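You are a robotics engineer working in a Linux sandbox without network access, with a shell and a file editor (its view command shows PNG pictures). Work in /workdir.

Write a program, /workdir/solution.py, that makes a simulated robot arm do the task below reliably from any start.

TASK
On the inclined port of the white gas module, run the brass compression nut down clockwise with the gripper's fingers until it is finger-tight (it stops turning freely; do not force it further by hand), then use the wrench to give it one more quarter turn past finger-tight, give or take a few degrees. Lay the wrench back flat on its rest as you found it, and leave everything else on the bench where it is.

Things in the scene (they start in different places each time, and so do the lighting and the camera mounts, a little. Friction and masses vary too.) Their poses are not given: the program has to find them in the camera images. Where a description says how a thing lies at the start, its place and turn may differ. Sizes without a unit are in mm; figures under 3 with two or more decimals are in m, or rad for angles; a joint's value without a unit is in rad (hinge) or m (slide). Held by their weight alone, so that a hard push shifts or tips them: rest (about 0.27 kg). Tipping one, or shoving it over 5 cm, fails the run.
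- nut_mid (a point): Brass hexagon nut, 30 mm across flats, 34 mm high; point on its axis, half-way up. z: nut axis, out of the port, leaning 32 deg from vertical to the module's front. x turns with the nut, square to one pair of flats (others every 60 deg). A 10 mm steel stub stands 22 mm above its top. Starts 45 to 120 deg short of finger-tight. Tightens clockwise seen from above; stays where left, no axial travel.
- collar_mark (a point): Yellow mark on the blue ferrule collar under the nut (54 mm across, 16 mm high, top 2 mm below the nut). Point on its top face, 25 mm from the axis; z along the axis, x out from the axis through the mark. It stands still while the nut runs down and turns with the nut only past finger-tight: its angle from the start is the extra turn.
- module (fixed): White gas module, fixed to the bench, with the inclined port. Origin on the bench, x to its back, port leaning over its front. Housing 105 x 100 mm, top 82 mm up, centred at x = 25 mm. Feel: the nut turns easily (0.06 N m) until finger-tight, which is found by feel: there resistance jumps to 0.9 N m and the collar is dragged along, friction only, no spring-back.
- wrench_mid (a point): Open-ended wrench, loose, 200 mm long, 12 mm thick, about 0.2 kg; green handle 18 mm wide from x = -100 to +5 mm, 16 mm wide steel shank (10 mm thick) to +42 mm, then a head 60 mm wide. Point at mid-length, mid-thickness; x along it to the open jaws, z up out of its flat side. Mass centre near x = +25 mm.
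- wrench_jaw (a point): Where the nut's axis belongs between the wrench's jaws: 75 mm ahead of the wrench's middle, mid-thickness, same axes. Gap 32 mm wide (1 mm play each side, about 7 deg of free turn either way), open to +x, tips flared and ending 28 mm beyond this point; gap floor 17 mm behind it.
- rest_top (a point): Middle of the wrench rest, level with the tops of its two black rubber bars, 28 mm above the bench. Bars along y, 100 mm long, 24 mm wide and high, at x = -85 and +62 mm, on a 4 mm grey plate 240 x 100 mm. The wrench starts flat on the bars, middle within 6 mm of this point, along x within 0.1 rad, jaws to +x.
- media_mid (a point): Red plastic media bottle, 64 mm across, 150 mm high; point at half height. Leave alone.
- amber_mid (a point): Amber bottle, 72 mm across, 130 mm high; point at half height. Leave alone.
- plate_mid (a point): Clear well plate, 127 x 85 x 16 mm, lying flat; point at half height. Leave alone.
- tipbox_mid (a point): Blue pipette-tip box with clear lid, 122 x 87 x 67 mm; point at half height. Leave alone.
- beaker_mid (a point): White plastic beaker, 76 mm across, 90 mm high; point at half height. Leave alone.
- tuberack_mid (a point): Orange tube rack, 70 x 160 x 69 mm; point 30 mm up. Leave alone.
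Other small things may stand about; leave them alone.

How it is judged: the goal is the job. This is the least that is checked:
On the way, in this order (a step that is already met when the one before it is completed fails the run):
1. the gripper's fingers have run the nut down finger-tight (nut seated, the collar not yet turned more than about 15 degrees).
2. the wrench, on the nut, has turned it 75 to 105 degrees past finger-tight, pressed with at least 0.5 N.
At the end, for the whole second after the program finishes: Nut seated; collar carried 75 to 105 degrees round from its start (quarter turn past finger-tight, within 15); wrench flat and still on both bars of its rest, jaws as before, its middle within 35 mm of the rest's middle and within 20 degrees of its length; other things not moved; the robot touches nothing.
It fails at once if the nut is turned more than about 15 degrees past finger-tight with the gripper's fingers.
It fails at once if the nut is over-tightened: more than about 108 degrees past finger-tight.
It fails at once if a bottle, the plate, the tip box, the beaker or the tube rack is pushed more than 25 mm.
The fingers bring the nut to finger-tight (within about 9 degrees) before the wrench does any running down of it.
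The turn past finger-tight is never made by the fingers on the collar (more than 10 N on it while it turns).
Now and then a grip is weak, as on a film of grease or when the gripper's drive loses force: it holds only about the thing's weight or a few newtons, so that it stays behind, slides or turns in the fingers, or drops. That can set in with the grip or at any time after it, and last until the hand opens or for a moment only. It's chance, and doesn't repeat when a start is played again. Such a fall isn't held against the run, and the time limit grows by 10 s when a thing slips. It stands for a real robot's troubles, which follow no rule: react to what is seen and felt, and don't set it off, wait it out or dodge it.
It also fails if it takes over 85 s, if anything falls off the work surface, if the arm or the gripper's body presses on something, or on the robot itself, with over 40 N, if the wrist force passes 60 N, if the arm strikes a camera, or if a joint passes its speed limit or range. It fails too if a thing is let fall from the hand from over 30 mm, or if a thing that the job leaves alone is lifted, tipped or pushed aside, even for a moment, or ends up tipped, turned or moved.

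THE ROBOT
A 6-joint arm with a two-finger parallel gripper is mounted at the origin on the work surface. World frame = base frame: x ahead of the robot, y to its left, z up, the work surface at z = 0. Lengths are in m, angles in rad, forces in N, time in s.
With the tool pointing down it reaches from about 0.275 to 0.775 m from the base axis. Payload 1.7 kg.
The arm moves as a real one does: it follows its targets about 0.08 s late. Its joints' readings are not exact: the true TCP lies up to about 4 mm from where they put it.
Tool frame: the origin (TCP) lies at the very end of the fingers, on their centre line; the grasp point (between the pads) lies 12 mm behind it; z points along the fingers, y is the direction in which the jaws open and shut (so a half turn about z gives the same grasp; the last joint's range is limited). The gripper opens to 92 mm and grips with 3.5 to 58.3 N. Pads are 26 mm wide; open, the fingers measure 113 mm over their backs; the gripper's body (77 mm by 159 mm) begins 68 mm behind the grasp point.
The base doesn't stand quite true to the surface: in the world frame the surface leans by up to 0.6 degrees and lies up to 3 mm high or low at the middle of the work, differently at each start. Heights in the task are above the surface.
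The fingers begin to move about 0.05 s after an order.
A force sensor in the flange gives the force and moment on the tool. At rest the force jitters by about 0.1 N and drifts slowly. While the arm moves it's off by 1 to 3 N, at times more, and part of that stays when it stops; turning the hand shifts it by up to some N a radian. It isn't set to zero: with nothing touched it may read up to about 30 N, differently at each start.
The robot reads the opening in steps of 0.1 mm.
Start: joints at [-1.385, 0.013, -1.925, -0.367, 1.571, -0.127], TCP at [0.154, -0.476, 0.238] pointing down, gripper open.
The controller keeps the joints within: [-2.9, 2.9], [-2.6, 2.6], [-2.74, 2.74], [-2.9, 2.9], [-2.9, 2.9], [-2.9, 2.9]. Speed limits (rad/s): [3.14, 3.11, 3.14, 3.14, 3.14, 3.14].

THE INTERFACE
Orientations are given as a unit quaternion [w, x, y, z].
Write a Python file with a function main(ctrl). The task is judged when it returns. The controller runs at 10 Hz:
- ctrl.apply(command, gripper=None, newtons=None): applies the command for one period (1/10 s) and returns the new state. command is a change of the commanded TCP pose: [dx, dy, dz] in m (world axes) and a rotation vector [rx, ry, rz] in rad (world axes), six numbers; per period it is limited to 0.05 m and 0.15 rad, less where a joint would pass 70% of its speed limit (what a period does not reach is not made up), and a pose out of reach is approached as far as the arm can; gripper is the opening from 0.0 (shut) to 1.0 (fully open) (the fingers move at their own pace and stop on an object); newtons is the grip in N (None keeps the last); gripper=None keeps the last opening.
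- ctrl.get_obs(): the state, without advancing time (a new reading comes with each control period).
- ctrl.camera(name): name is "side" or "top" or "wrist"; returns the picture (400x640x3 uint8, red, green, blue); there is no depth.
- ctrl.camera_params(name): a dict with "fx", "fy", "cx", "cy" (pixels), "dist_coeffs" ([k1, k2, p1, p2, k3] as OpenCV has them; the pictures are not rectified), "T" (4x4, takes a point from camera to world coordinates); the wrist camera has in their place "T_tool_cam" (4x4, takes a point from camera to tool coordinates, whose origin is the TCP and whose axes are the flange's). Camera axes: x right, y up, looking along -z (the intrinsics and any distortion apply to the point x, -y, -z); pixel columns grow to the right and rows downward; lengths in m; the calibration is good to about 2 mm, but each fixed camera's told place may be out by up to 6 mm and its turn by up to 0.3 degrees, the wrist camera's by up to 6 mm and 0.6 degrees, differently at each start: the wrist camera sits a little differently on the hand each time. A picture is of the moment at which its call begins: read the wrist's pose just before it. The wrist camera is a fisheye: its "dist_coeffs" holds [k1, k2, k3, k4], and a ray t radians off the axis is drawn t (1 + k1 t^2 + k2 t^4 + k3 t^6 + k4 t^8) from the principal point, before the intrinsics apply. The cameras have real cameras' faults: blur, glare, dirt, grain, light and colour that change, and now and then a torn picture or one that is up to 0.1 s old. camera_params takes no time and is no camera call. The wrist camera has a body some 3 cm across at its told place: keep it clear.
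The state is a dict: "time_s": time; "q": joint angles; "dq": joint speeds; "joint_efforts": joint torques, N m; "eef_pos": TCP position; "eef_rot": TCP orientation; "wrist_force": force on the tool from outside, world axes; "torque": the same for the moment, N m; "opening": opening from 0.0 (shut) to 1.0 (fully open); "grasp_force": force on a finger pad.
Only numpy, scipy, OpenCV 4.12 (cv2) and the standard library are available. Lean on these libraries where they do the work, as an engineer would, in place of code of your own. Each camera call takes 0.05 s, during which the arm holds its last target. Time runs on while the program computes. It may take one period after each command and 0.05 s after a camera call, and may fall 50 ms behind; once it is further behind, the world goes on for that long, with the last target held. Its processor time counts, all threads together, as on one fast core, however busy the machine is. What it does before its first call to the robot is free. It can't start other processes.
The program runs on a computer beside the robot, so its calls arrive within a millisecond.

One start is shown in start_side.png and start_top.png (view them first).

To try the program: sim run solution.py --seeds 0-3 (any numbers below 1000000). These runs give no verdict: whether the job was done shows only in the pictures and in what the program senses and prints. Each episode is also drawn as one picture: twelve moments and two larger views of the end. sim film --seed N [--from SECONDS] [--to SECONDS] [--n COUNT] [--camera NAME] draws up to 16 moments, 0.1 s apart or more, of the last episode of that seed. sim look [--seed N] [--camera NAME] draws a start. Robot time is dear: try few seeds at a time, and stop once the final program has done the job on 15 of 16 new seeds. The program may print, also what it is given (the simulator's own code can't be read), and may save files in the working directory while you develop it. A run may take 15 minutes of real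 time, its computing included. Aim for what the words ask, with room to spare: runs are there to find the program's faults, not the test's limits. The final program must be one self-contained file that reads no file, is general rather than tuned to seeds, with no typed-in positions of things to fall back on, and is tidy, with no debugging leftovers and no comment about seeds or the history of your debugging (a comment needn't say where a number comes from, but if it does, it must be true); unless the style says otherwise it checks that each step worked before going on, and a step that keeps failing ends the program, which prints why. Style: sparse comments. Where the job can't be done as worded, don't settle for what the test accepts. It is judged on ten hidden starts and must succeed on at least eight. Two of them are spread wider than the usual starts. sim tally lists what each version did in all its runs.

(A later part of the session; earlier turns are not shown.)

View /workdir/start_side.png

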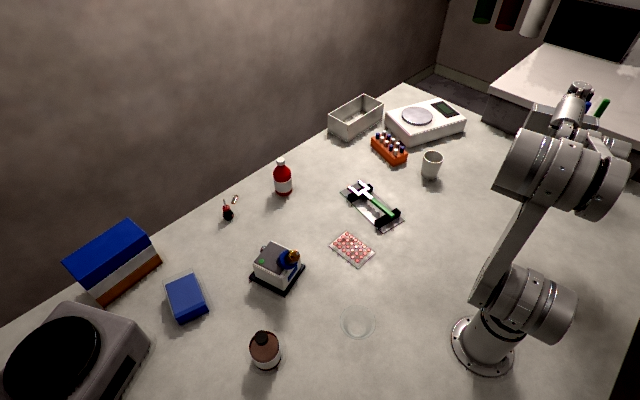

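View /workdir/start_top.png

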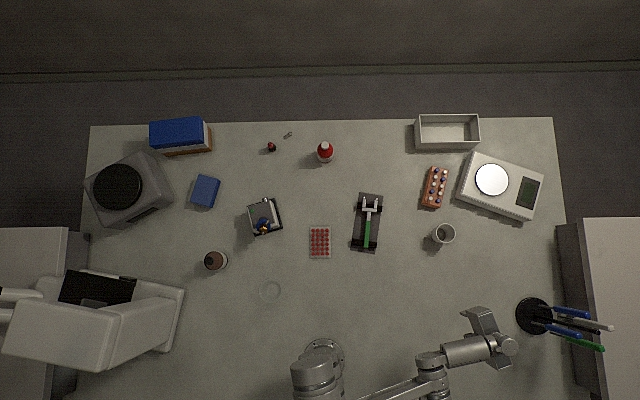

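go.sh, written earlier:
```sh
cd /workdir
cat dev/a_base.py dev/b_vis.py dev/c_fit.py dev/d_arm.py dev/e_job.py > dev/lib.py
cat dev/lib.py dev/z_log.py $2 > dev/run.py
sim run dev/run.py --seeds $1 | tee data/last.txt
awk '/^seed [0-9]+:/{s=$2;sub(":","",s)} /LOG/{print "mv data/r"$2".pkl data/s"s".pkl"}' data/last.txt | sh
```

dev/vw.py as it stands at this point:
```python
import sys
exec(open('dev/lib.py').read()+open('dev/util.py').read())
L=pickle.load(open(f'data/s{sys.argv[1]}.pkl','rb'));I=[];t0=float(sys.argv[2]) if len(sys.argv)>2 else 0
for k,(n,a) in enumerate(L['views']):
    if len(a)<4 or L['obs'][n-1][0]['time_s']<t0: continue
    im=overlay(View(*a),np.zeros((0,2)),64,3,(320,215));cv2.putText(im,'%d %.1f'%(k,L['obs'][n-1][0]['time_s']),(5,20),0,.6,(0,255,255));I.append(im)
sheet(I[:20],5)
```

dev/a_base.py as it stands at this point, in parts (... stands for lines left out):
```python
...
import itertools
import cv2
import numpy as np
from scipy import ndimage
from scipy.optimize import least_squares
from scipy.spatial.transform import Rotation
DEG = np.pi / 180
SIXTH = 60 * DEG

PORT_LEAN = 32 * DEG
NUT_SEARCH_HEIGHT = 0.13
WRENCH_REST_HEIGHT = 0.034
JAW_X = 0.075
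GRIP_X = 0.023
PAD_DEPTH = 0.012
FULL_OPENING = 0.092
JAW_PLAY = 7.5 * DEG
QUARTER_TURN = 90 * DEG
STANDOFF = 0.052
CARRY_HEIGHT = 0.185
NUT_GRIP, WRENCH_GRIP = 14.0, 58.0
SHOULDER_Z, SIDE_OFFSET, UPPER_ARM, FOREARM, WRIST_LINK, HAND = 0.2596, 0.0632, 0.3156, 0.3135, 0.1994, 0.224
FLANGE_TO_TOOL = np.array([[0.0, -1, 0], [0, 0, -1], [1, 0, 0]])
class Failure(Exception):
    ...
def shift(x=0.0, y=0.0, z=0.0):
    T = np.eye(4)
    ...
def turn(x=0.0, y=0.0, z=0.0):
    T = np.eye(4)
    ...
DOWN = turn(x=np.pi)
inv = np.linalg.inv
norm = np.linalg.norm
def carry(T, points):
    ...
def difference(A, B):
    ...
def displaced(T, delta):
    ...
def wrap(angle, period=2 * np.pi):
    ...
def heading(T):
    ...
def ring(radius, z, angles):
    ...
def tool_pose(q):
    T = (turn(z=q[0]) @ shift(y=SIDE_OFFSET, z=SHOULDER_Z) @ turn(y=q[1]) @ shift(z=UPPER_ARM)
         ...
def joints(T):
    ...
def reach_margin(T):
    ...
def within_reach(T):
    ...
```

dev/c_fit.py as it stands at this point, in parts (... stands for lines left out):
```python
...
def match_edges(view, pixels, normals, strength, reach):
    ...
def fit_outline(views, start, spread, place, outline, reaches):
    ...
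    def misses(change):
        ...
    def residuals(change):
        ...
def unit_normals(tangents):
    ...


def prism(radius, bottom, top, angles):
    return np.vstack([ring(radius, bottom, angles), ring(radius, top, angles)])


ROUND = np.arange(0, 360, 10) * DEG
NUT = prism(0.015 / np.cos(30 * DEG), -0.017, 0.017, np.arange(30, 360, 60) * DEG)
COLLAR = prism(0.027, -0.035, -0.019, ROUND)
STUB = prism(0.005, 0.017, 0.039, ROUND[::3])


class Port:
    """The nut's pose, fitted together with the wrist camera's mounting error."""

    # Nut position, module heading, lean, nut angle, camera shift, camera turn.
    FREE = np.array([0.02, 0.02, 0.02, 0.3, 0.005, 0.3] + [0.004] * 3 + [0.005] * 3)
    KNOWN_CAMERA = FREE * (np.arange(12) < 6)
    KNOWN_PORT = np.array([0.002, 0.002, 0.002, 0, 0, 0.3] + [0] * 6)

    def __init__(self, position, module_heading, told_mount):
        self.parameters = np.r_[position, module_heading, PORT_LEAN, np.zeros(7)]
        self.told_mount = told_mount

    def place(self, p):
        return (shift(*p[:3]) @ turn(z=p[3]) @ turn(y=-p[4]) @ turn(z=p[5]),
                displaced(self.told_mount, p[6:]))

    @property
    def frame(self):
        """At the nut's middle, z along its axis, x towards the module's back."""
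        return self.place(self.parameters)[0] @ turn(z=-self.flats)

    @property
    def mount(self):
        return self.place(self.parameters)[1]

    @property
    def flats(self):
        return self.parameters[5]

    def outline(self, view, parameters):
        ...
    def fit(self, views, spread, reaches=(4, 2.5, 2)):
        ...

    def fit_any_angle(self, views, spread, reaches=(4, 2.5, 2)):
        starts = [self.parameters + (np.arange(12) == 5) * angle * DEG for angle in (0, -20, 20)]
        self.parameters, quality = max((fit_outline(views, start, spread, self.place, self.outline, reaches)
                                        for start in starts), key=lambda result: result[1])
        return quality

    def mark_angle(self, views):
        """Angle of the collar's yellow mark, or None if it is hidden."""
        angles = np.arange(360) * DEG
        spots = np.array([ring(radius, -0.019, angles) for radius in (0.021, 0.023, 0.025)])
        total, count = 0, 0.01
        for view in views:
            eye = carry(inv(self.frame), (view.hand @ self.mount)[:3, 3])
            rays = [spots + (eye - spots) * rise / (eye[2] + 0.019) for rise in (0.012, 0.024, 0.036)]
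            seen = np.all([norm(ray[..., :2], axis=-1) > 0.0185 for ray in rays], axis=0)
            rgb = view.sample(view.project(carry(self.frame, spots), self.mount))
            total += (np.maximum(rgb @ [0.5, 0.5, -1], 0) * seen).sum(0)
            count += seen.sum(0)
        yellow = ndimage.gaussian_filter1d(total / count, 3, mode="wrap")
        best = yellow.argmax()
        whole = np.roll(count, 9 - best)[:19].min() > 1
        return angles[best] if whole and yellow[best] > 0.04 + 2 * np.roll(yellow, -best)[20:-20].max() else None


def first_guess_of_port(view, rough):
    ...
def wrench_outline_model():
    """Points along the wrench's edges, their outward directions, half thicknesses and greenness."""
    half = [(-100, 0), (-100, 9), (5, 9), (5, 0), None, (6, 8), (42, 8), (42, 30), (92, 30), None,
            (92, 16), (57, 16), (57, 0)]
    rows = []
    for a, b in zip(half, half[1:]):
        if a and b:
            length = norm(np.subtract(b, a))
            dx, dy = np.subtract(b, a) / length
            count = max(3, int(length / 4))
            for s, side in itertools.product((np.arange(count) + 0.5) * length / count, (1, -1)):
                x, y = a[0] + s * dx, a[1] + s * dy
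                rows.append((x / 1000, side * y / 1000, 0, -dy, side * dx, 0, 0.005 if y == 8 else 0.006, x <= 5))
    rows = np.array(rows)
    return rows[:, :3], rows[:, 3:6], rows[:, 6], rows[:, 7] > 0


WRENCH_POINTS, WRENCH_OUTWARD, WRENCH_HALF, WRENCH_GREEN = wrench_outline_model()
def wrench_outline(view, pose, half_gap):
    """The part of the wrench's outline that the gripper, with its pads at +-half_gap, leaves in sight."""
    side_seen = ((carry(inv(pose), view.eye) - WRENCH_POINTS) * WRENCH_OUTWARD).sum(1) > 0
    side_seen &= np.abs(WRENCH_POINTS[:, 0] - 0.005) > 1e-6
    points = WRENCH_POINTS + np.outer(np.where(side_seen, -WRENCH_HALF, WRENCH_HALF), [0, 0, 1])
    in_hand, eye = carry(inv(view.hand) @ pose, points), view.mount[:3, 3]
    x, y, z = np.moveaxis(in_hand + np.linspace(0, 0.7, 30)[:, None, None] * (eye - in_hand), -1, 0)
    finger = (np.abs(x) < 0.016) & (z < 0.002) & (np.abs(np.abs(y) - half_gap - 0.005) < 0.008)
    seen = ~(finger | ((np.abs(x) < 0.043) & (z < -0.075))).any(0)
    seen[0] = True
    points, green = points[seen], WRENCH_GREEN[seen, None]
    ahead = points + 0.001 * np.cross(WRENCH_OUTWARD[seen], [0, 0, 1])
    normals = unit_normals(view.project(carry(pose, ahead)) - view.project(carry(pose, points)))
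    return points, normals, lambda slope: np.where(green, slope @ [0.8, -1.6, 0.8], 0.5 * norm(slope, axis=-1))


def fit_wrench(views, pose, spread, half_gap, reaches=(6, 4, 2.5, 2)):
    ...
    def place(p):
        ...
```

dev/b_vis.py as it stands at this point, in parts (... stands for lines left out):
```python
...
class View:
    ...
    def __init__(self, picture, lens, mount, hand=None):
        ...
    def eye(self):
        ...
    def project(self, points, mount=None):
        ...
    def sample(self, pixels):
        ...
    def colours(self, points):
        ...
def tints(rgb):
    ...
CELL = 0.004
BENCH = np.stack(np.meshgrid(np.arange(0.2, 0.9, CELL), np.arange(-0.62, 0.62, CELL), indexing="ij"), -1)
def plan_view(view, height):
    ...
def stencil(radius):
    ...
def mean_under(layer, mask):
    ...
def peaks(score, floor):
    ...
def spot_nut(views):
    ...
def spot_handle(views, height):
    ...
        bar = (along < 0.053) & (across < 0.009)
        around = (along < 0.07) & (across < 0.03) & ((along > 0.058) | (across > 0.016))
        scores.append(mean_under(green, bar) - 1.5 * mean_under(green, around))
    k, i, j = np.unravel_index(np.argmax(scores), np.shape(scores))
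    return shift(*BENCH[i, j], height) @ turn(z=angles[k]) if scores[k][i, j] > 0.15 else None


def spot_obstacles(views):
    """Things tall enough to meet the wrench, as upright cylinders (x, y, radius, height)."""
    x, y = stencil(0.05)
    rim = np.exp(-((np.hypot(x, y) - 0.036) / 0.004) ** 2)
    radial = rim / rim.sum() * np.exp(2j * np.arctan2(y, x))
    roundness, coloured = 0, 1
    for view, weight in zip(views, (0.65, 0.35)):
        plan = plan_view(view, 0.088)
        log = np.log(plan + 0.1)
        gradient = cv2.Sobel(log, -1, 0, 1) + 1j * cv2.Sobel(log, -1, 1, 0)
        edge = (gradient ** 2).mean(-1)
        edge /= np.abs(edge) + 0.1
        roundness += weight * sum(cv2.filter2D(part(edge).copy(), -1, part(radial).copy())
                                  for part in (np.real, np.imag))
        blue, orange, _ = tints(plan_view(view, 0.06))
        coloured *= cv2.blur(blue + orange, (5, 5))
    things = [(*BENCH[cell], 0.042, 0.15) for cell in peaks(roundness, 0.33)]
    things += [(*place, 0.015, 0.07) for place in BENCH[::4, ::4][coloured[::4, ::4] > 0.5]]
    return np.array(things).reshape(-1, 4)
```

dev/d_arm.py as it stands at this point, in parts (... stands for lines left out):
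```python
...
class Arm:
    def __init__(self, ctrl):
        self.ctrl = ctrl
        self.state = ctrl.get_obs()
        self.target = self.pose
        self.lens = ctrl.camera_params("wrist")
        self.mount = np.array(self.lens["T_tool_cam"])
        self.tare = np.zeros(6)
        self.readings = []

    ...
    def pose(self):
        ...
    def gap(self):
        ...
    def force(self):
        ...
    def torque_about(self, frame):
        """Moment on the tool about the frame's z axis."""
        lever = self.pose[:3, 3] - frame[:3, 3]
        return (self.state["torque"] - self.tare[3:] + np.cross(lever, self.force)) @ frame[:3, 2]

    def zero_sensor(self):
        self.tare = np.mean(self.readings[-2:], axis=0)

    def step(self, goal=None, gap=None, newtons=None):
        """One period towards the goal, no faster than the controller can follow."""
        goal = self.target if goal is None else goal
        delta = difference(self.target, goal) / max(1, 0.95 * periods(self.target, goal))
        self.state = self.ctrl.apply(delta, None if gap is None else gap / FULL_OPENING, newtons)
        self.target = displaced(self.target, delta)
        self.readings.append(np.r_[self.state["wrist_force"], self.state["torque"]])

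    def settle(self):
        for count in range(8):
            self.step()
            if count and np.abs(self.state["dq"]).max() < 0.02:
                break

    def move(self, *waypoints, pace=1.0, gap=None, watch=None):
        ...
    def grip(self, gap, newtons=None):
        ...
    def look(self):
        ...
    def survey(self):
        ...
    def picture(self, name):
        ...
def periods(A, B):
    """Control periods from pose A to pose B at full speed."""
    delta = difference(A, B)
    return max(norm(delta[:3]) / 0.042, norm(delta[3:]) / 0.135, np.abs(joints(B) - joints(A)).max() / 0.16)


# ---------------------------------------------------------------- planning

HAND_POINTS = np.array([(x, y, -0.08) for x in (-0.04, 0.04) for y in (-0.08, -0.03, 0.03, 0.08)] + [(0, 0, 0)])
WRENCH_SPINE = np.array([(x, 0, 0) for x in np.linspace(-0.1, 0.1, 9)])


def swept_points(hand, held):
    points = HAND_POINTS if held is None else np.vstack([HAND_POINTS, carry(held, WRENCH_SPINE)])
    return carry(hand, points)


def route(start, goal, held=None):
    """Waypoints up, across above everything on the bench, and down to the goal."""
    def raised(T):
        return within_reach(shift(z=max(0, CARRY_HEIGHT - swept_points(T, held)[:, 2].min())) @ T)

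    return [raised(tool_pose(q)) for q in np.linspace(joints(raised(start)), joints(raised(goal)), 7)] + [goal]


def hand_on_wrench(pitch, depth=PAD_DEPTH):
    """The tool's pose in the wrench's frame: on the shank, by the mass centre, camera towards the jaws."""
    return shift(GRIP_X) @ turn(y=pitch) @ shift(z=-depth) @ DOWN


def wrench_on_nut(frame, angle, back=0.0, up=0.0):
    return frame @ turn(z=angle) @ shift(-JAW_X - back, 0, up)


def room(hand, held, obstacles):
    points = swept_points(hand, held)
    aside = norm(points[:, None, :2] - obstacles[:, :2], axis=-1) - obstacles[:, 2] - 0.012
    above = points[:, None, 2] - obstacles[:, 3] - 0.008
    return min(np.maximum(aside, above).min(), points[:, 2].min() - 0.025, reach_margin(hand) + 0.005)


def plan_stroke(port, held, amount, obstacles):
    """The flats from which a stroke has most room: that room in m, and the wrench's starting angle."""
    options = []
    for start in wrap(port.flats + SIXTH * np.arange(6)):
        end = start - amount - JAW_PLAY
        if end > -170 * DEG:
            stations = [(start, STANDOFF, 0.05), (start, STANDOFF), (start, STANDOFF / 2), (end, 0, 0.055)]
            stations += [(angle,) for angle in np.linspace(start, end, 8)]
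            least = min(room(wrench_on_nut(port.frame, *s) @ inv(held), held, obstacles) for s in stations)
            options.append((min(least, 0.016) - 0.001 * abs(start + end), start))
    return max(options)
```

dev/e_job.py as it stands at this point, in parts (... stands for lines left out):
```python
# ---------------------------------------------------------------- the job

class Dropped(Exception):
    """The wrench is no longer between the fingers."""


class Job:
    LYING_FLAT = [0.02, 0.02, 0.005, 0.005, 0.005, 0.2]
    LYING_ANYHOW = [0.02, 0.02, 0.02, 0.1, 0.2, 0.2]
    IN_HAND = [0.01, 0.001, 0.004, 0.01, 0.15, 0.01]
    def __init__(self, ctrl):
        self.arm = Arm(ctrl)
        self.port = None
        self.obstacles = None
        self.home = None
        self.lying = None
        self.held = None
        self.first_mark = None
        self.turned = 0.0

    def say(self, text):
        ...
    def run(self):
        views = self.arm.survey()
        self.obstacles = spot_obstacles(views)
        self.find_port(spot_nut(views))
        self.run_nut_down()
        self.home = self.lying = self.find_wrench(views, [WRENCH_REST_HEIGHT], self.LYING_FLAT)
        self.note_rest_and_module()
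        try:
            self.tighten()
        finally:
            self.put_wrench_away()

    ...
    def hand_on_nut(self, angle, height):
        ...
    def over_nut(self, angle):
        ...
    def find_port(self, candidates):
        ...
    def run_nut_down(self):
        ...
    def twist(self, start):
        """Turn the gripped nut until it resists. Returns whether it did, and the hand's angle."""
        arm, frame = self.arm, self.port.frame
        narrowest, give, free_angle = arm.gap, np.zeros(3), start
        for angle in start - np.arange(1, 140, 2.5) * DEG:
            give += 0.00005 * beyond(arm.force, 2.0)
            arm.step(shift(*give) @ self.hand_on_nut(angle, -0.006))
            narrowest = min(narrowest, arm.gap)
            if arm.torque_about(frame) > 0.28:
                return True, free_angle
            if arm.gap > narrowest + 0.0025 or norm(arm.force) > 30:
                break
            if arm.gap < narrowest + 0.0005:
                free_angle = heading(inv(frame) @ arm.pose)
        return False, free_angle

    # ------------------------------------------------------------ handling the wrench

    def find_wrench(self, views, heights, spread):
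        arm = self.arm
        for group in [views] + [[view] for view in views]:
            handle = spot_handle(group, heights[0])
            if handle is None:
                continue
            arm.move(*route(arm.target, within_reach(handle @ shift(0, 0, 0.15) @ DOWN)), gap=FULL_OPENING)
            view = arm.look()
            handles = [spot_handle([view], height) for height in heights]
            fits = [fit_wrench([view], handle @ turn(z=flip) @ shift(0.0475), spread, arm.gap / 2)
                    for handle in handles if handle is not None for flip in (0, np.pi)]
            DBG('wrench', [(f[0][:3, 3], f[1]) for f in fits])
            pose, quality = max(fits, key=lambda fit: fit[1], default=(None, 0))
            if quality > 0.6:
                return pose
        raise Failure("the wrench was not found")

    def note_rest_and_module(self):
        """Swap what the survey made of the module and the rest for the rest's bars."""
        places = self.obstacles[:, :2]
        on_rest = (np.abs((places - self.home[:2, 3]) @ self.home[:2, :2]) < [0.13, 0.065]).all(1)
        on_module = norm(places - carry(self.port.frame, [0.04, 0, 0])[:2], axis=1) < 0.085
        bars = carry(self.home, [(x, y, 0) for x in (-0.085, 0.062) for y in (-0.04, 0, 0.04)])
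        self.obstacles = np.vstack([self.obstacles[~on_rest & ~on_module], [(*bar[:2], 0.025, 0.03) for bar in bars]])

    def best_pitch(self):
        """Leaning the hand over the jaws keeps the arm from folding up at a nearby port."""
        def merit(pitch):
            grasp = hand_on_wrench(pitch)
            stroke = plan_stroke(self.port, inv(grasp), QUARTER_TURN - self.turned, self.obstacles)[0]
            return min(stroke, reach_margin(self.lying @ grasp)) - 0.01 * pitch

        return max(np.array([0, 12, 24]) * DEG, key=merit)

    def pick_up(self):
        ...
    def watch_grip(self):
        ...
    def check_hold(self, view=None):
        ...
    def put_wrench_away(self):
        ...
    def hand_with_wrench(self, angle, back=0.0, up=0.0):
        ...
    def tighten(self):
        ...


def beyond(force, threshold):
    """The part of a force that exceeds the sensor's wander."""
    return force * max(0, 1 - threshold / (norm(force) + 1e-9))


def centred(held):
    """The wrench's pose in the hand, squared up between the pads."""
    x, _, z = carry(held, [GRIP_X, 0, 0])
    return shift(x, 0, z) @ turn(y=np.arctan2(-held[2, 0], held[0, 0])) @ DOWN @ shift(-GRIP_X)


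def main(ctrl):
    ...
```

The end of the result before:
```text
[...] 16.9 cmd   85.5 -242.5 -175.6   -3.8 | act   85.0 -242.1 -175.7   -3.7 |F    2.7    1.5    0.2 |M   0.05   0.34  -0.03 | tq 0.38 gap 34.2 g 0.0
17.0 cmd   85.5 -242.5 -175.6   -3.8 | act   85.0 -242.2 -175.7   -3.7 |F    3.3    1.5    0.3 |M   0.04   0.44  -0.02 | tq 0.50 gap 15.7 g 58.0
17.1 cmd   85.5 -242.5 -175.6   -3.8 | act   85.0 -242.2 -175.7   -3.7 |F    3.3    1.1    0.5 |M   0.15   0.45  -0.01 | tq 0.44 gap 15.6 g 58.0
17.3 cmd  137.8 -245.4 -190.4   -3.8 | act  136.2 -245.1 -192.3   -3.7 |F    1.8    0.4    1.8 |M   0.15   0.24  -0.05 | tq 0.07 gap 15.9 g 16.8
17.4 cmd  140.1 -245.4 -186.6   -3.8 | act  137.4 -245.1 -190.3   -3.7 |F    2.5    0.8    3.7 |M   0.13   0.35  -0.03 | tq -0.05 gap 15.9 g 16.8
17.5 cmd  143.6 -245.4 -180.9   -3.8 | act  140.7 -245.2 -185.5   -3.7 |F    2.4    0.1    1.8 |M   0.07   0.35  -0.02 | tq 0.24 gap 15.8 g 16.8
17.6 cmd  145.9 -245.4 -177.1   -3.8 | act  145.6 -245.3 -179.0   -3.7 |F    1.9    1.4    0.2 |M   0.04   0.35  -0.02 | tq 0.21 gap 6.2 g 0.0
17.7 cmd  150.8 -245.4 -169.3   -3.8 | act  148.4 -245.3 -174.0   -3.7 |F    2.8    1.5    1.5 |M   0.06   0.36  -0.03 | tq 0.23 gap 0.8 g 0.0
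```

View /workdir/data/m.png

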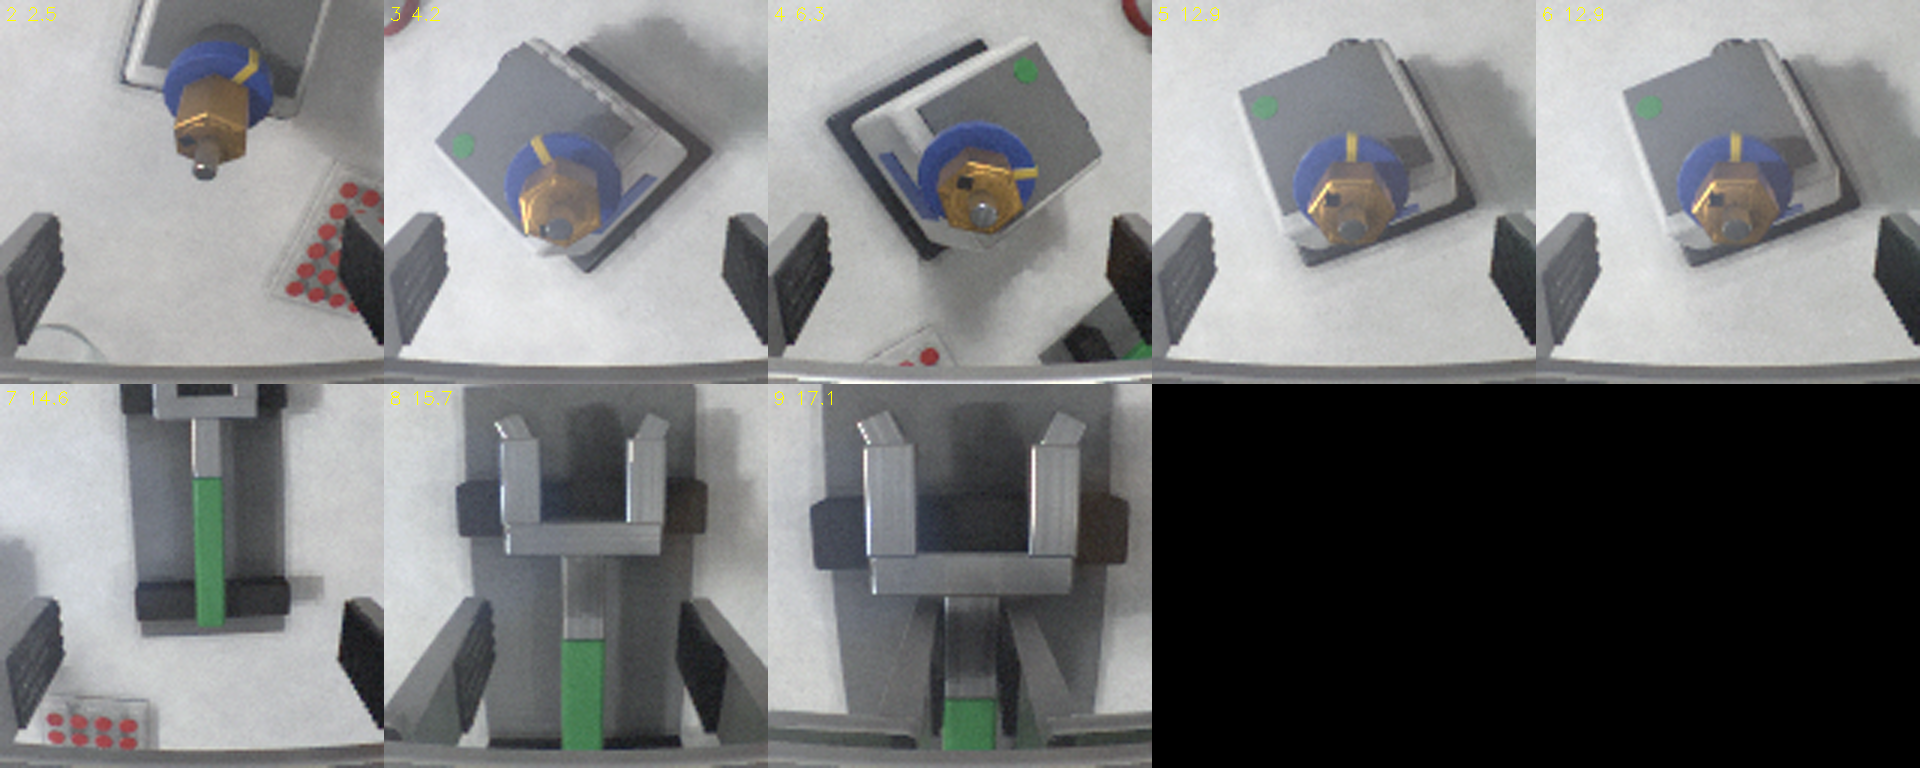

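```bash
cd /workdir; cat > dev/t_h.py <<'E'
exec(open('dev/lib.py').read()+open('dev/util.py').read())
L=pickle.load(open('data/s2.pkl','rb'));v=View(*L['views'][9][1]);held=L['obs'][-1][4]
I=[]
for W in (v.hand@held,fit_wrench([v],v.hand@held,Job.IN_HAND,.008)[0]):
    I.append(overlay(v,v.project(carry(W,wrench_outline(v,W,.008)[0])),70,6,(320,215)))
sheet(I,2)
E
python3 dev/t_h.py
```

View /workdir/data/m.png

View /workdir/pics/film_3_2.png

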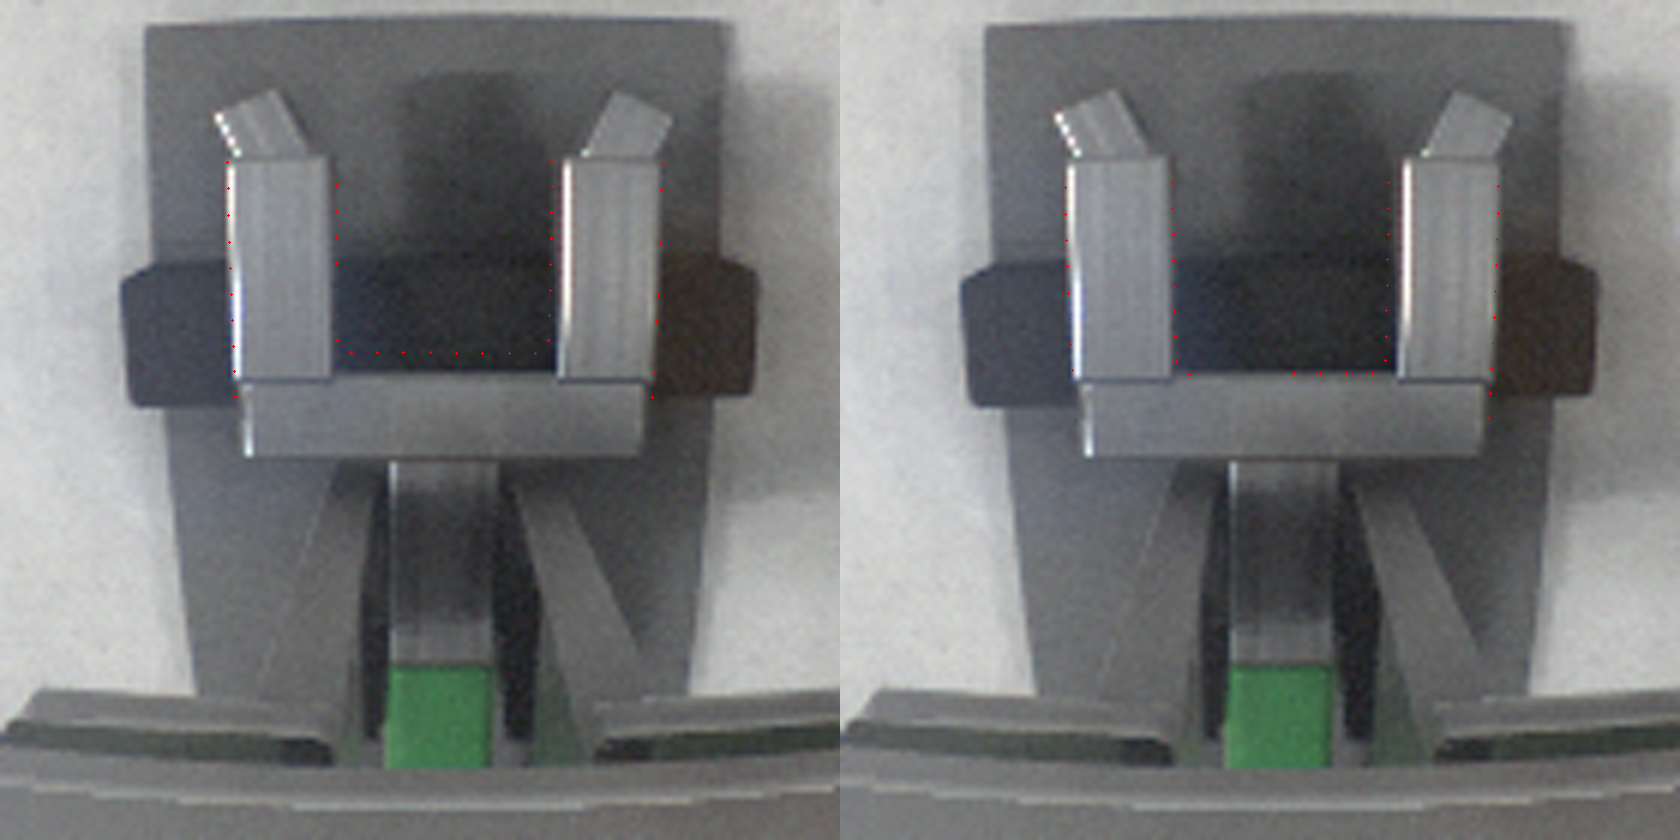

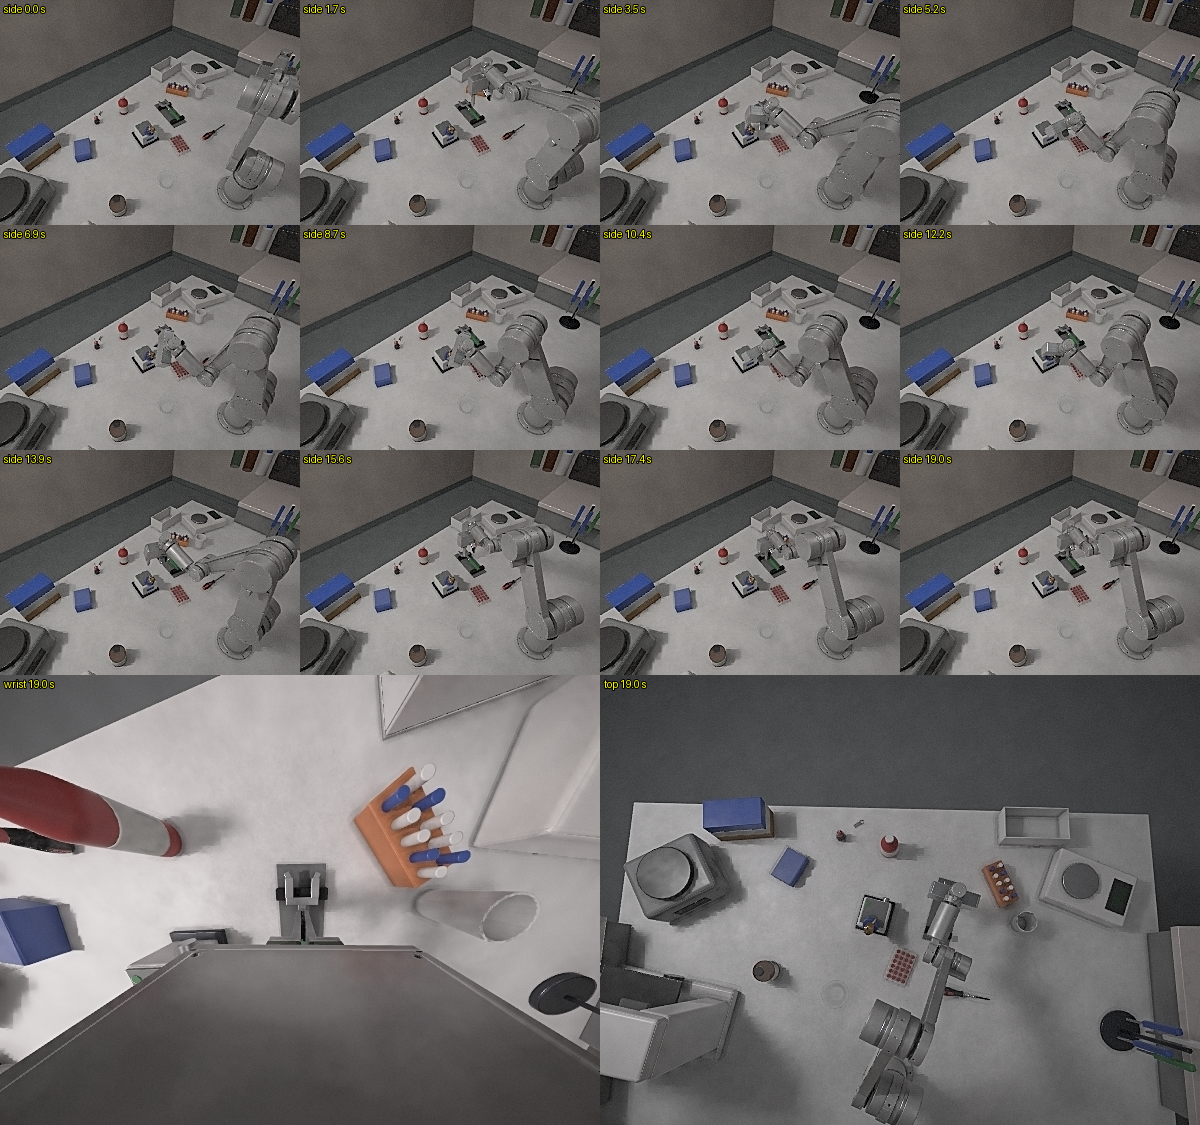

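```bash
cd /workdir; cat > dev/ed.py <<'E'
def ed(f,*pairs):
    f=f'/workdir/dev/{f}.py';s=open(f).read()
    for a,b in pairs:
        if isinstance(a,tuple):
            i=s.index(a[0]);j=s.index(a[1],i) if a[1] else len(s);s=s[:i]+b+s[j:]
        else:
            assert a in s,a
            s=s.replace(a,b)
    open(f,'w').write(s)
E
python3 - <<'E'
exec(open('dev/ed.py').read())
ed('a_base',("PAD_DEPTH = 0.012","PAD_DEPTH = 0.015\nSENSOR_BEHIND_TCP = 0.2"))
ed('c_fit',("np.arange(30, 360, 60)","np.arange(0, 360, 60)"),("self.flats","self.corner"),
("    def flats(self):\n",'    def corner(self):\n        """Angle of one of the nut\'s corners; pads or jaws pointing this way lie along two flats."""\n'),
("(57, 16), (57, 0)","(58, 16), (58, 0)"),("(92, 30)","(90, 30)"),("(92, 16)","(90, 16)"),
("side_seen &= np.abs(WRENCH_POINTS[:, 0] - 0.005) > 1e-6","side_seen &= WRENCH_POINTS[:, 0] < 0.004"),
("np.linspace(0, 0.7, 30)","np.linspace(0, 0.8, 50)"),
("(np.abs(x) < 0.016) & (z < 0.002) & (np.abs(np.abs(y) - half_gap - 0.005) < 0.008)","(np.abs(x) < 0.014) & (z < 0.001) & (np.abs(np.abs(y) - half_gap - 0.005) < 0.007)"),
('''    def mark_angle(self, views):
        """Angle of the collar's yellow mark, or None if it is hidden."""''','''    def mark_angle(self, views, held=None):
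        """Angle of the collar's yellow mark, or None if the nut or the held wrench hides it."""'''),
("            rgb = view.sample(view.project(carry(self.frame, spots), self.mount))\n",
'''            if held is not None:
                to_wrench = inv(view.hand @ held) @ self.frame
                near, far = carry(to_wrench, eye), carry(to_wrench, spots)
                x, y, _ = np.moveaxis(near + (far - near) * near[2] / (near[2] - far[..., 2:]), -1, 0)
                seen &= (x > 0.105) | (np.abs(y) > 0.033) | ((x > 0.06) & (np.abs(y) < 0.014))
            rgb = view.sample(view.project(carry(self.frame, spots), self.mount))
'''))
ed('b_vis',("def spot_obstacles(",'''def triangulate_handle(views, rough):
    """Pose of the handle's middle however it is tilted, from the space that is green in all views."""
    steps = np.arange(-0.11, 0.11, 0.003)
    grid = np.stack(np.meshgrid(rough[0] + steps, rough[1] + steps, np.arange(0, 0.16, 0.003)), -1)
    grid = grid.reshape(len(steps), -1, 3)
    green = np.min([tints(view.colours(grid))[2] for view in views], axis=0) > 0.5
    labels, count = ndimage.label(green.reshape(len(steps), len(steps), -1))
    if not count:
        return None
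    cloud = grid.reshape(-1, 3)[labels.ravel() == 1 + np.bincount(labels.ravel())[1:].argmax()]
    x, y, z = np.linalg.svd(cloud - cloud.mean(0), full_matrices=False)[2][0]
    return shift(*cloud.mean(0)) @ turn(z=np.arctan2(y, x)) @ turn(y=-np.arcsin(z))


def spot_obstacles('''))
ed('d_arm',("port.flats","port.corner"),
("lever = self.pose[:3, 3] - frame[:3, 3]","lever = carry(self.pose, [0, 0, -SENSOR_BEHIND_TCP]) - frame[:3, 3]"),
("        self.readings = []\n","        self.give = np.zeros(3)\n        self.readings = []\n"),
("        self.tare = np.mean(self.readings[-2:], axis=0)\n","        self.tare = np.mean(self.readings[-2:], axis=0)\n        self.give = np.zeros(3)\n"),
("    def settle(self):",'''    def comply(self, goal, wanted_force=0.0):
        """One period towards the goal, giving way to any force beyond the sensor's wander."""
        excess = self.force - wanted_force
        self.give += 0.00006 * excess * max(0, 1 - 2.0 / (norm(excess) + 1e-9))
        self.step(shift(*self.give) @ goal)

    def settle(self):'''),
(("HAND_POINTS =","WRENCH_SPINE"),'''HAND_POINTS = np.array([(x, y, z) for x in (-0.04, 0, 0.04) for y in (-0.08, -0.04, 0, 0.04, 0.08)
                        for z in (-0.08, -0.13)] + [(0.085, 0, -0.15), (0, -0.02, 0), (0, 0.02, 0)])
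'''),
(("def hand_on_wrench","def wrench_on_nut"),'''def hand_on_wrench(pitch, x=GRIP_X, depth=PAD_DEPTH):
    """The tool's pose in the wrench's frame, camera towards the jaws; GRIP_X is by the mass centre."""
    return shift(x) @ turn(y=pitch) @ shift(z=-depth) @ DOWN


'''),
(("def room(","def plan_stroke"),'''def clearance(points, obstacles):
    aside = norm(points[:, None, :2] - obstacles[:, :2], axis=-1) - obstacles[:, 2] - 0.012
    above = points[:, None, 2] - obstacles[:, 3] - 0.008
    return np.maximum(aside, above).min()


def room(hand, held, obstacles):
    points = swept_points(hand, held)
    return min(clearance(points, obstacles), points[:, 2].min() - 0.025, reach_margin(hand) + 0.005)


'''))
ed('e_job',("port.flats","port.corner"),
(("class Dropped","class Job"),'''class Slip(Exception):
    """The grip on the wrench has weakened, or the wrench has moved in it or left it."""


'''),
("        self.turned = 0.0\n","        self.turned = 0.0\n        self.seated = True\n"),
(("        self.home = self.lying","    # ----"),'''        self.home = self.lying = self.find_wrench_on_rest(views)
        self.note_rest_and_module()
        for _ in range(16):
            if self.tight and self.wrench_is_home:
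                self.say(f"done: {self.turned / DEG:.0f} deg past finger-tight, wrench on its rest")
                return
            try:
                if self.held is None:
                    self.pick_up()
                elif not self.tight and self.hold_is_sound and self.strokes < 5:
                    self.stroke()
                else:
                    self.lay_down()
                    if not self.tight and self.strokes >= 5:
                        raise Failure(f"the wrench turned the nut only {self.turned / DEG:.0f} deg")
            except Slip as slip:
                self.say(f"slip: {slip}")
                self.take_stock()
        raise Failure("the wrench keeps slipping")

    @property
    def tight(self):
        return self.seated and self.turned > QUARTER_TURN - 5 * DEG

'''),
("        self.seated = True\n","        self.seated = True\n        self.strokes = 0\n"),
("narrowest, give, free_angle = arm.gap, np.zeros(3), start","narrowest, free_angle = arm.gap, start"),
('''            give += 0.00005 * beyond(arm.force, 2.0)
            arm.step(shift(*give) @ self.hand_on_nut(angle, -0.006))''',"            arm.comply(self.hand_on_nut(angle, -0.006))"),
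(("    def find_wrench(","    def note_rest"),'''    def best_fit(self, views, handles, spread):
        """The wrench's pose from guesses at its handle's, or None."""
        fits = [fit_wrench(views, handle @ turn(z=flip) @ shift(0.0475), spread, self.arm.gap / 2)
                for handle in handles if handle is not None for flip in (0, np.pi)]
        DBG('wrench', [(f[0][:3, 3], round(f[1], 2)) for f in fits])
        pose, quality = max(fits, key=lambda fit: fit[1], default=(None, 0))
        return pose if quality > 0.55 else None

    def look_down_at(self, place, angle):
        arm = self.arm
        goal = within_reach(shift(*place[:2], CARRY_HEIGHT) @ turn(z=angle) @ DOWN)
        arm.move(*route(arm.target, goal))
        return arm.look()

    def find_wrench_on_rest(self, survey):
        for group in survey, survey[:1], survey[1:]:
            handle = spot_handle(group, WRENCH_REST_HEIGHT)
            if handle is not None:
                views = [self.look_down_at(handle[:3, 3], heading(handle))]
                pose = self.best_fit(views, [spot_handle(views, WRENCH_REST_HEIGHT)], self.LYING_FLAT)
                if pose is not None:
                    return pose
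        raise Failure("the wrench was not found")

    def find_fallen_wrench(self):
        arm = self.arm
        first = self.look_down_at(arm.target[:3, 3] - [0.06, 0, 0], 0)
        for view in [first] + arm.survey():
            handle = spot_handle([view], 0.02)
            if handle is None:
                continue
            place = handle[:3, 3]
            views = [self.look_down_at(place + offset, 0) for offset in ([-0.04, 0.07, 0], [-0.04, -0.07, 0], [-0.11, 0, 0])]
            handle = triangulate_handle(views, place)
            if handle is not None:
                pose = self.best_fit(views, [handle @ turn(x=roll * DEG) for roll in (0, -40, 40)], self.LYING_ANYHOW)
                if pose is not None:
                    return pose
        raise Failure("the fallen wrench was not found")

'''),
(("    def best_pitch","def centred"),'''    def module_outline(self):
        base = shift(*self.port.parameters[:3]) @ turn(z=self.port.parameters[3])
        parts = [(x, y, 0.02, 0.082) for x in (0.025, 0.06, 0.095) for y in (-0.033, 0, 0.033)]
        parts += [(-0.005, 0, 0.02, 0.165), (0.015, 0, 0.027, 0.13)]
        return np.array([(*carry(base, [x, y, 0])[:2], radius, height) for x, y, radius, height in parts])

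    @property
    def wrench_is_home(self):
        if self.lying is None:
            return False
        off = np.abs(difference(np.eye(4), inv(self.home) @ self.lying))
        return bool((off < [0.012, 0.015, 0.008, 0.15, 0.08, 0.15]).all())

    @property
    def hold_is_sound(self):
        x, _, z = carry(inv(self.held), [0, 0, -PAD_DEPTH])
        return (self.arm.state["grasp_force"] > 0.7 * WRENCH_GRIP and self.held[0, 0] > np.cos(32 * DEG)
                and abs(x - GRIP_X) < 0.01 and abs(z) < 0.008)

    def choose_grasp(self):
        if self.wrench_is_home:
            # Leaning the hand over the jaws keeps the arm from folding up at a nearby port.
            def merit(grasp):
                spare = plan_stroke(self.port, inv(grasp), QUARTER_TURN - self.turned, self.obstacles)[0]
                return min(spare, reach_margin(self.lying @ grasp)) + 0.01 * grasp[0, 2]

            return max((hand_on_wrench(pitch * DEG) for pitch in (0, 12, 24)), key=merit)

        def merit(grasp):
            hand = self.lying @ grasp
            spare = min(clearance(carry(hand, HAND_POINTS), obstacles), reach_margin(hand), 0.005)
            return (spare + min(reach_margin(self.home @ grasp), 0)
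                    - 0.04 * abs(grasp[0, 3] - GRIP_X) - 0.02 * hand[2, 2] - 0.01 * grasp[2, 2])

        obstacles = np.vstack([self.obstacles, self.module_outline()])
        grasps = []
        for x, pitch in itertools.product((GRIP_X, -0.012, -0.04, -0.07), np.arange(-45, 46, 15) * DEG):
            hand = self.lying @ hand_on_wrench(pitch, x, 0)
            over_bench = hand[2, 3] - (self.home[2, 3] - WRENCH_REST_HEIGHT) - 0.013 * abs(hand[2, 0])
            grasp = hand_on_wrench(pitch, x, np.clip(over_bench, 0.003, PAD_DEPTH))
            grasps += [grasp, grasp @ turn(z=np.pi)]
        return max(grasps, key=merit)

    def ease_down(self, goal, overrun=0.0):
        """Creep to the goal, or `overrun` past it, unless something is touched first."""
        arm = self.arm
        arm.zero_sensor()
        way = goal[:3, 3] - arm.target[:3, 3]
        for short in np.linspace(norm(way), -overrun, int((norm(way) + overrun) / 0.0015) + 2)[1:]:
            arm.step(shift(*(-way * short / norm(way))) @ goal)
            if -arm.force @ way / norm(way) > 5:
                arm.step(shift(z=0.0005) @ arm.pose)
                break
        arm.settle()

    def pick_up(self):
        arm = self.arm
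        grasp = self.choose_grasp()
        above = within_reach(self.lying @ grasp @ shift(z=-0.05))
        nearby = self.wrench_is_home and norm(above[:2, 3] - arm.target[:2, 3]) < 0.1
        arm.move(*([above] if nearby else route(arm.target, above)), gap=0.06)
        spread = self.LYING_FLAT if self.wrench_is_home else np.multiply(self.LYING_ANYHOW, 0.1)
        pose, quality = fit_wrench([arm.look()], self.lying, spread, arm.gap / 2, (4, 2.5, 2))
        DBG('close', pose[:3, 3], quality, 'grasp', grasp[0, 2], grasp[:3, 3])
        if quality > 0.55:
            self.lying = pose
        arm.move(self.lying @ grasp @ shift(z=grasp[2, 3] - 0.008), pace=0.4, gap=0.036)
        self.ease_down(self.lying @ grasp)
        arm.grip(0.0, WRENCH_GRIP)
        self.held, self.lying = centred(inv(arm.pose) @ self.lying), None
        DBG('gap', arm.gap, self.held[:3, 3])
        self.feel_grip()
        arm.move(shift(z=0.015) @ arm.target, pace=0.2, watch=self.feel_grip)
        self.see_hold(arm.look())

    def feel_wrench(self):
        if self.arm.gap < 0.008:
            raise Slip("the fingers are empty")

    def feel_grip(self):
        self.feel_wrench()
        if self.arm.state["grasp_force"] < 0.6 * WRENCH_GRIP:
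            raise Slip("the grip is weak")

    def see_hold(self, view):
        """Bring the wrench's pose in the hand up to date if it is seen to have moved."""
        def fit(held):
            pose, quality = fit_wrench([view], view.hand @ held, self.IN_HAND, self.arm.gap / 2)
            return centred(inv(view.hand) @ pose), quality

        held, quality = fit(self.held)
        if quality < 0.55:
            swings = [shift(slide, 0, -0.01) @ turn(y=swing * DEG) @ shift(z=0.01) @ self.held
                      for slide in (-0.01, 0, 0.01) for swing in (-40, -20, 0, 20, 40)]
            held, quality = max(map(fit, swings), key=lambda result: result[1])
            quality -= 0.1
        moved = norm(carry(held, WRENCH_SPINE) - carry(self.held, WRENCH_SPINE), axis=1).max()
        DBG('hold', quality, moved, difference(self.held, held) * [1e3, 1e3, 1e3, 57, 57, 57])
        if quality >= 0.55 and moved > 0.006:
            self.held = held

    def take_stock(self):
        arm = self.arm
        arm.settle()
        if arm.gap >= 0.008:
            self.see_hold(arm.look())
        else:
            self.held = None
            arm.move(within_reach(arm.target @ shift(z=-0.03)), pace=0.5)
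            self.lying = self.find_fallen_wrench()

    def lay_down(self):
        arm = self.arm
        if norm((arm.target @ self.held - self.home)[:3, 3]) > 0.025:
            above = shift(z=0.05) @ self.home @ inv(self.held)
            arm.move(*route(arm.target, above, self.held), pace=0.6, watch=self.feel_wrench)
            self.see_hold(arm.look())
            arm.move(shift(z=0.012) @ self.home @ inv(self.held), pace=0.3, watch=self.feel_wrench)
        self.ease_down(shift(z=-0.001) @ self.home @ inv(self.held), overrun=0.006)
        DBG('down', (arm.pose @ self.held - self.home)[:3, 3])
        arm.grip(0.036)
        self.held = None
        arm.move(within_reach(arm.target @ shift(z=-0.04)), pace=0.4)
        arm.move(within_reach(shift(z=0.1) @ self.home @ shift(-0.03) @ DOWN), gap=FULL_OPENING)
        self.lying, quality = fit_wrench([arm.look()], self.home, self.LYING_ANYHOW, arm.gap / 2)
        DBG('home', quality, difference(self.home, self.lying) * [1e3, 1e3, 1e3, 57, 57, 57])
        if quality < 0.6 or not self.wrench_is_home:
            self.lying = self.find_fallen_wrench()

    # ------------------------------------------------------------ the nut, by wrench

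    def hand_with_wrench(self, angle, back=0.0, up=0.0):
        return wrench_on_nut(self.port.frame, angle, back, up) @ inv(self.held)

    def stroke(self):
        """Put the wrench on the nut, turn what is left of the quarter turn or half of that, and take it off."""
        arm, port = self.arm, self.port
        for share in 1.0, 0.5:
            spare, start = plan_stroke(port, self.held, share * (QUARTER_TURN - self.turned), self.obstacles)
            if spare > -0.006:
                break
        DBG('plan', spare, start / DEG, share)
        self.strokes += 1
        arm.move(*route(arm.target, self.hand_with_wrench(start, STANDOFF, 0.05), self.held),
                 self.hand_with_wrench(start, STANDOFF), pace=0.6, watch=self.feel_grip)
        view = arm.look()
        self.see_hold(view)
        self.see_nut(view)
        if self.tight:
            return
        start += wrap(port.corner - start, SIXTH)
        arm.move(self.hand_with_wrench(start, STANDOFF - 0.008), watch=self.feel_grip)
        arm.zero_sensor()
        try:
            if self.slide_on(start):
                self.pull(start, share * (QUARTER_TURN - self.turned))
        finally:
            self.slide_off()
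        self.feel_wrench()
        if not self.see_nut(arm.look()):
            arm.move(*route(arm.target, self.hand_with_wrench(start, STANDOFF, 0.05), self.held),
                     self.hand_with_wrench(start, STANDOFF), pace=0.6, watch=self.feel_grip)
            self.see_nut(arm.look())

    def see_nut(self, view):
        """Refresh the nut's pose and the turn made so far. Returns whether the mark was seen."""
        port = self.port
        before = port.parameters.copy()
        q = port.fit([view], Port.KNOWN_PORT)
        DBG('seen', q, before[5] / DEG, port.corner / DEG, (port.parameters - before)[:3] * 1e3)
        if q < 0.55:
            port.parameters = before
        mark = port.mark_angle([view], self.held)
        if mark is None or self.first_mark is None:
            return False
        DBG('mark', wrap(self.first_mark - mark) / DEG, 'felt', self.turned / DEG)
        self.turned = wrap(self.first_mark - mark)
        return True

    def slide_on(self, angle):
        arm = self.arm
        DBG('insert')
        for back in np.linspace(STANDOFF - 0.01, 0.002, 21):
            arm.comply(self.hand_with_wrench(angle, back))
            self.feel_grip()
            if norm(arm.force) > 18:
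                break
        arm.settle()
        jaw = carry(inv(self.port.frame) @ arm.pose @ self.held, [JAW_X, 0, 0])
        DBG('on', jaw * 1e3, arm.give * 1e3, arm.force)
        return norm(jaw[:2]) < 0.008

    def pull(self, start, amount):
        """Take up the play, then turn the nut by `amount` from where it first resists."""
        arm, port = self.arm, self.port
        frame, before = port.frame, self.turned
        angle, reached, bite = start, start, None
        while angle > start - amount - 30 * DEG:
            left = amount + 0.1 if bite is None else amount - (bite - reached)
            if left < 0.7 * DEG or norm(arm.force) > 38:
                break
            angle -= 1.0 * DEG if bite is None else np.clip(0.4 * left, 0.5 * DEG, 2 * DEG)
            # A sideways push at the grip takes part of the moment off the pads.
            arm.comply(self.hand_with_wrench(angle, 0.002), 6 * np.clip(arm.torque_about(frame), 0, 1) * arm.pose[:3, 1])
            self.feel_grip()
            reached = angle + wrap(heading(inv(frame) @ arm.pose @ self.held) - angle)
            if bite is None and arm.torque_about(frame) > 0.65:
                bite, self.seated = reached, True
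                DBG('bite', (bite - start) / DEG)
            if bite is not None:
                self.turned = before + bite - reached
                port.parameters[5] = reached + JAW_PLAY
        DBG('pulled', arm.give * 1e3, self.turned / DEG)

    def slide_off(self):
        """Ease the jaws back into their play, then draw them off sideways or, where that is cramped, upwards."""
        arm, port = self.arm, self.port
        jaw = inv(port.frame) @ shift(*-arm.give) @ arm.target @ self.held @ shift(JAW_X)
        angle, back = heading(jaw), norm(jaw[:2, 3])
        slack = angle + np.clip(wrap(port.corner - angle, SIXTH) - 1.5 * DEG, 0, JAW_PLAY)
        for between in np.linspace(angle, slack, 5):
            arm.comply(self.hand_with_wrench(between, back))
        clear = STANDOFF + 0.004, 0.025
        if back < 0.01 and room(self.hand_with_wrench(slack, *clear), self.held, self.obstacles) < 0:
            clear = back, 0.055
        for share in np.linspace(0, 1, 17)[1:] ** 1.5:
            arm.comply(self.hand_with_wrench(slack, back + share * (clear[0] - back), share * clear[1]))
        arm.settle()


'''),
(("    x, _, z = carry(held","def main"),'''    along = held[:3, 0] * [1, 0, 1] / norm(held[[0, 2], 0])
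    across = np.array([0, np.sign(held[1, 1]), 0])
    squared = shift(held[0, 3], 0, held[2, 3])
    squared[:3, :3] = np.c_[along, across, np.cross(along, across)]
    return squared


'''))
E
sh dev/go.sh 1-2
```

```text
seed 1: ran (44.77 s, 0.17 s of it while the program computed)
  peaks (forces smoothed over 0.04 s; joint_speed as a share of its limit): {'wrist_N': 27.72, 'joint_speed': 0.52}
  printed:
      5.4 s  nut at [ 0.453 -0.144  0.127], outline match 0.94
       [5.4] port [ 0.4535 -0.144   0.1273  0.2764  0.5503  0.2374  0.0021  0.002  -0.0047 -0.0073  0.0082  0.0043] 5.969026041820607
       [7.5] gap 0.030151664128779638 [-10.5107   1.6788   4.7223]
       [11.8] felt -47.98757576467009
       [11.8] seen 0.9436619718309859 -47.233596176578345 [ 0.4532 -0.1441  0.1276] 5.969026041820607
     11.9 s  finger-tight after 62 deg
       [13.9] wrench [(array([0.5523, 0.3037, 0.0315]), np.float64(1.0)), (array([0.4553, 0.3119, 0.0297]), np.float64(1.0))]
       [15.4] close [0.5499 0.3054 0.0311] 0.8333333333333334 grasp -0.4067366430758002 [ 0.0169  0.     -0.0137]
       [18.2] gap 0.015562149227757232 [-0.0207  0.     -0.0056]
       [18.9] hold 0.7 0.0030389879480828418 [ 0.5519  0.     -0.1806  0.      1.6623  0.    ]
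       [18.9] plan 0.012649540437628136 -47.233596176578345 1.0
       [23.0] hold 0.5862068965517241 0.006026085577440158 [1.3418 0.     0.153  0.     2.965  0.    ]
       [23.0] seen 0.9197080291970803 -47.233596176578345 -48.11028460425797 [ 0.6908 -1.2469  3.0657]
       [23.0] mark -0.9999999999999887 felt 0.0
       [23.7] insert
       [26.0] on [-1.829   1.7642  0.0176] [0. 0. 0.] [-3.9598  3.0304  0.3292]
       [27.6] bite -15.239812817672195
       [32.3] pulled [-4.678  -4.2091 -4.1558] 89.99172459341307
       [34.6] seen 0.896551724137931 -146.84182201534324 -136.5210248362648 [-2.0831 -1.9635 -1.715 ]
       [34.6] mark 89.00000000000001 felt 89.99172459341307
       [38.9] hold 0.7272727272727273 0.01161103123965461 [-0.7057  0.     -4.0145  0.     -4.3464  0.    ]
       [41.1] down [ 0.0002 -0.0001  0.0026]
       [43.3] home 1.0 [ 1.0351 -0.9913  0.7431  1.0973  0.8433  0.1351]
     43.3 s  done: 89 deg past finger-tight, wrench on its rest
    LOG 060771
seed 2: ran (48.77 s, 0.32 s of it while the program computed)
  peaks (forces smoothed over 0.04 s; joint_speed as a share of its limit): {'wrist_N': 17.96, 'joint_speed': 0.48}
  printed:
      6.3 s  nut at [0.487 0.078 0.127], outline match 0.93
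       [6.3] port [ 0.487   0.0779  0.1265 -0.2284  0.5527  0.2621  0.0037 -0.0009 -0.0064  0.0064  0.0073 -0.001 ] 5.846852994181004
       [8.6] gap 0.02993552316728301 [-9.7053  0.9417  3.5911]
       [13.0] felt -54.144089042260454
       [13.0] seen 0.9428571428571428 -54.99839727410416 [0.4866 0.078  0.1268] 5.846852994181004
     13.1 s  finger-tight after 69 deg
       [14.8] wrench [(array([ 0.5693, -0.1881,  0.0322]), np.float64(1.0)), (array([ 0.4753, -0.1614,  0.0284]), np.float64(1.0))]
       [15.9] close [ 0.5697 -0.1891  0.032 ] 0.8307692307692308 grasp 0.0 [ 0.023  0.    -0.015]
       [18.9] gap 0.015562149227757232 [-0.0228  0.     -0.015 ]
       [19.6] hold 0.9333333333333333 0.004029110808279131 [-2.0385  0.      0.9198  0.      1.4676  0.    ]
       [19.6] plan 0.013338316945020868 125.00160272589584 1.0
       [24.0] hold 0.6888888888888889 0.011039443916278695 [1.9943 0.     2.9648 0.     4.4691 0.    ]
       [24.0] seen 0.87 -54.99839727410416 -55.70500388668936 [-0.9725  1.6578  1.2695]
       [24.0] mark 0.0 felt 0.0
       [24.8] insert
       [27.1] on [ 1.2281 -1.736   0.3569] [0. 0. 0.] [-0.1568  0.4108 -0.1102]
       [28.5] bite -13.268900536451108
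       [33.1] pulled [1.7726 4.6543 0.2104] 89.89181598472526
       [35.4] seen 0.6373626373626373 28.634279592134245 37.120696091953995 [ 0.4383 -1.0228  1.4077]
       [39.0] seen 0.8715596330275229 37.120696091953995 38.40220678034545 [-0.4578  1.2691 -1.0773]
       [39.0] mark 88.00000000000001 felt 89.89181598472526
       [43.2] hold 0.6444444444444445 0.022169894435880265 [ -4.6115   0.      -3.1433   0.     -10.618    0.    ]
       [45.3] down [ 0.0019 -0.0001  0.0128]
       [47.3] home 0.941747572815534 [-0.1822  1.3842  0.1625 -1.729   0.1678 -0.138 ]
     47.3 s  done: 88 deg past finger-tight, wrench on its rest
    LOG 927485
seed 1 drawn, picture: /workdir/pics/film_5_1.png
seed 2 drawn, picture: /workdir/pics/film_5_2.png
2 run
```

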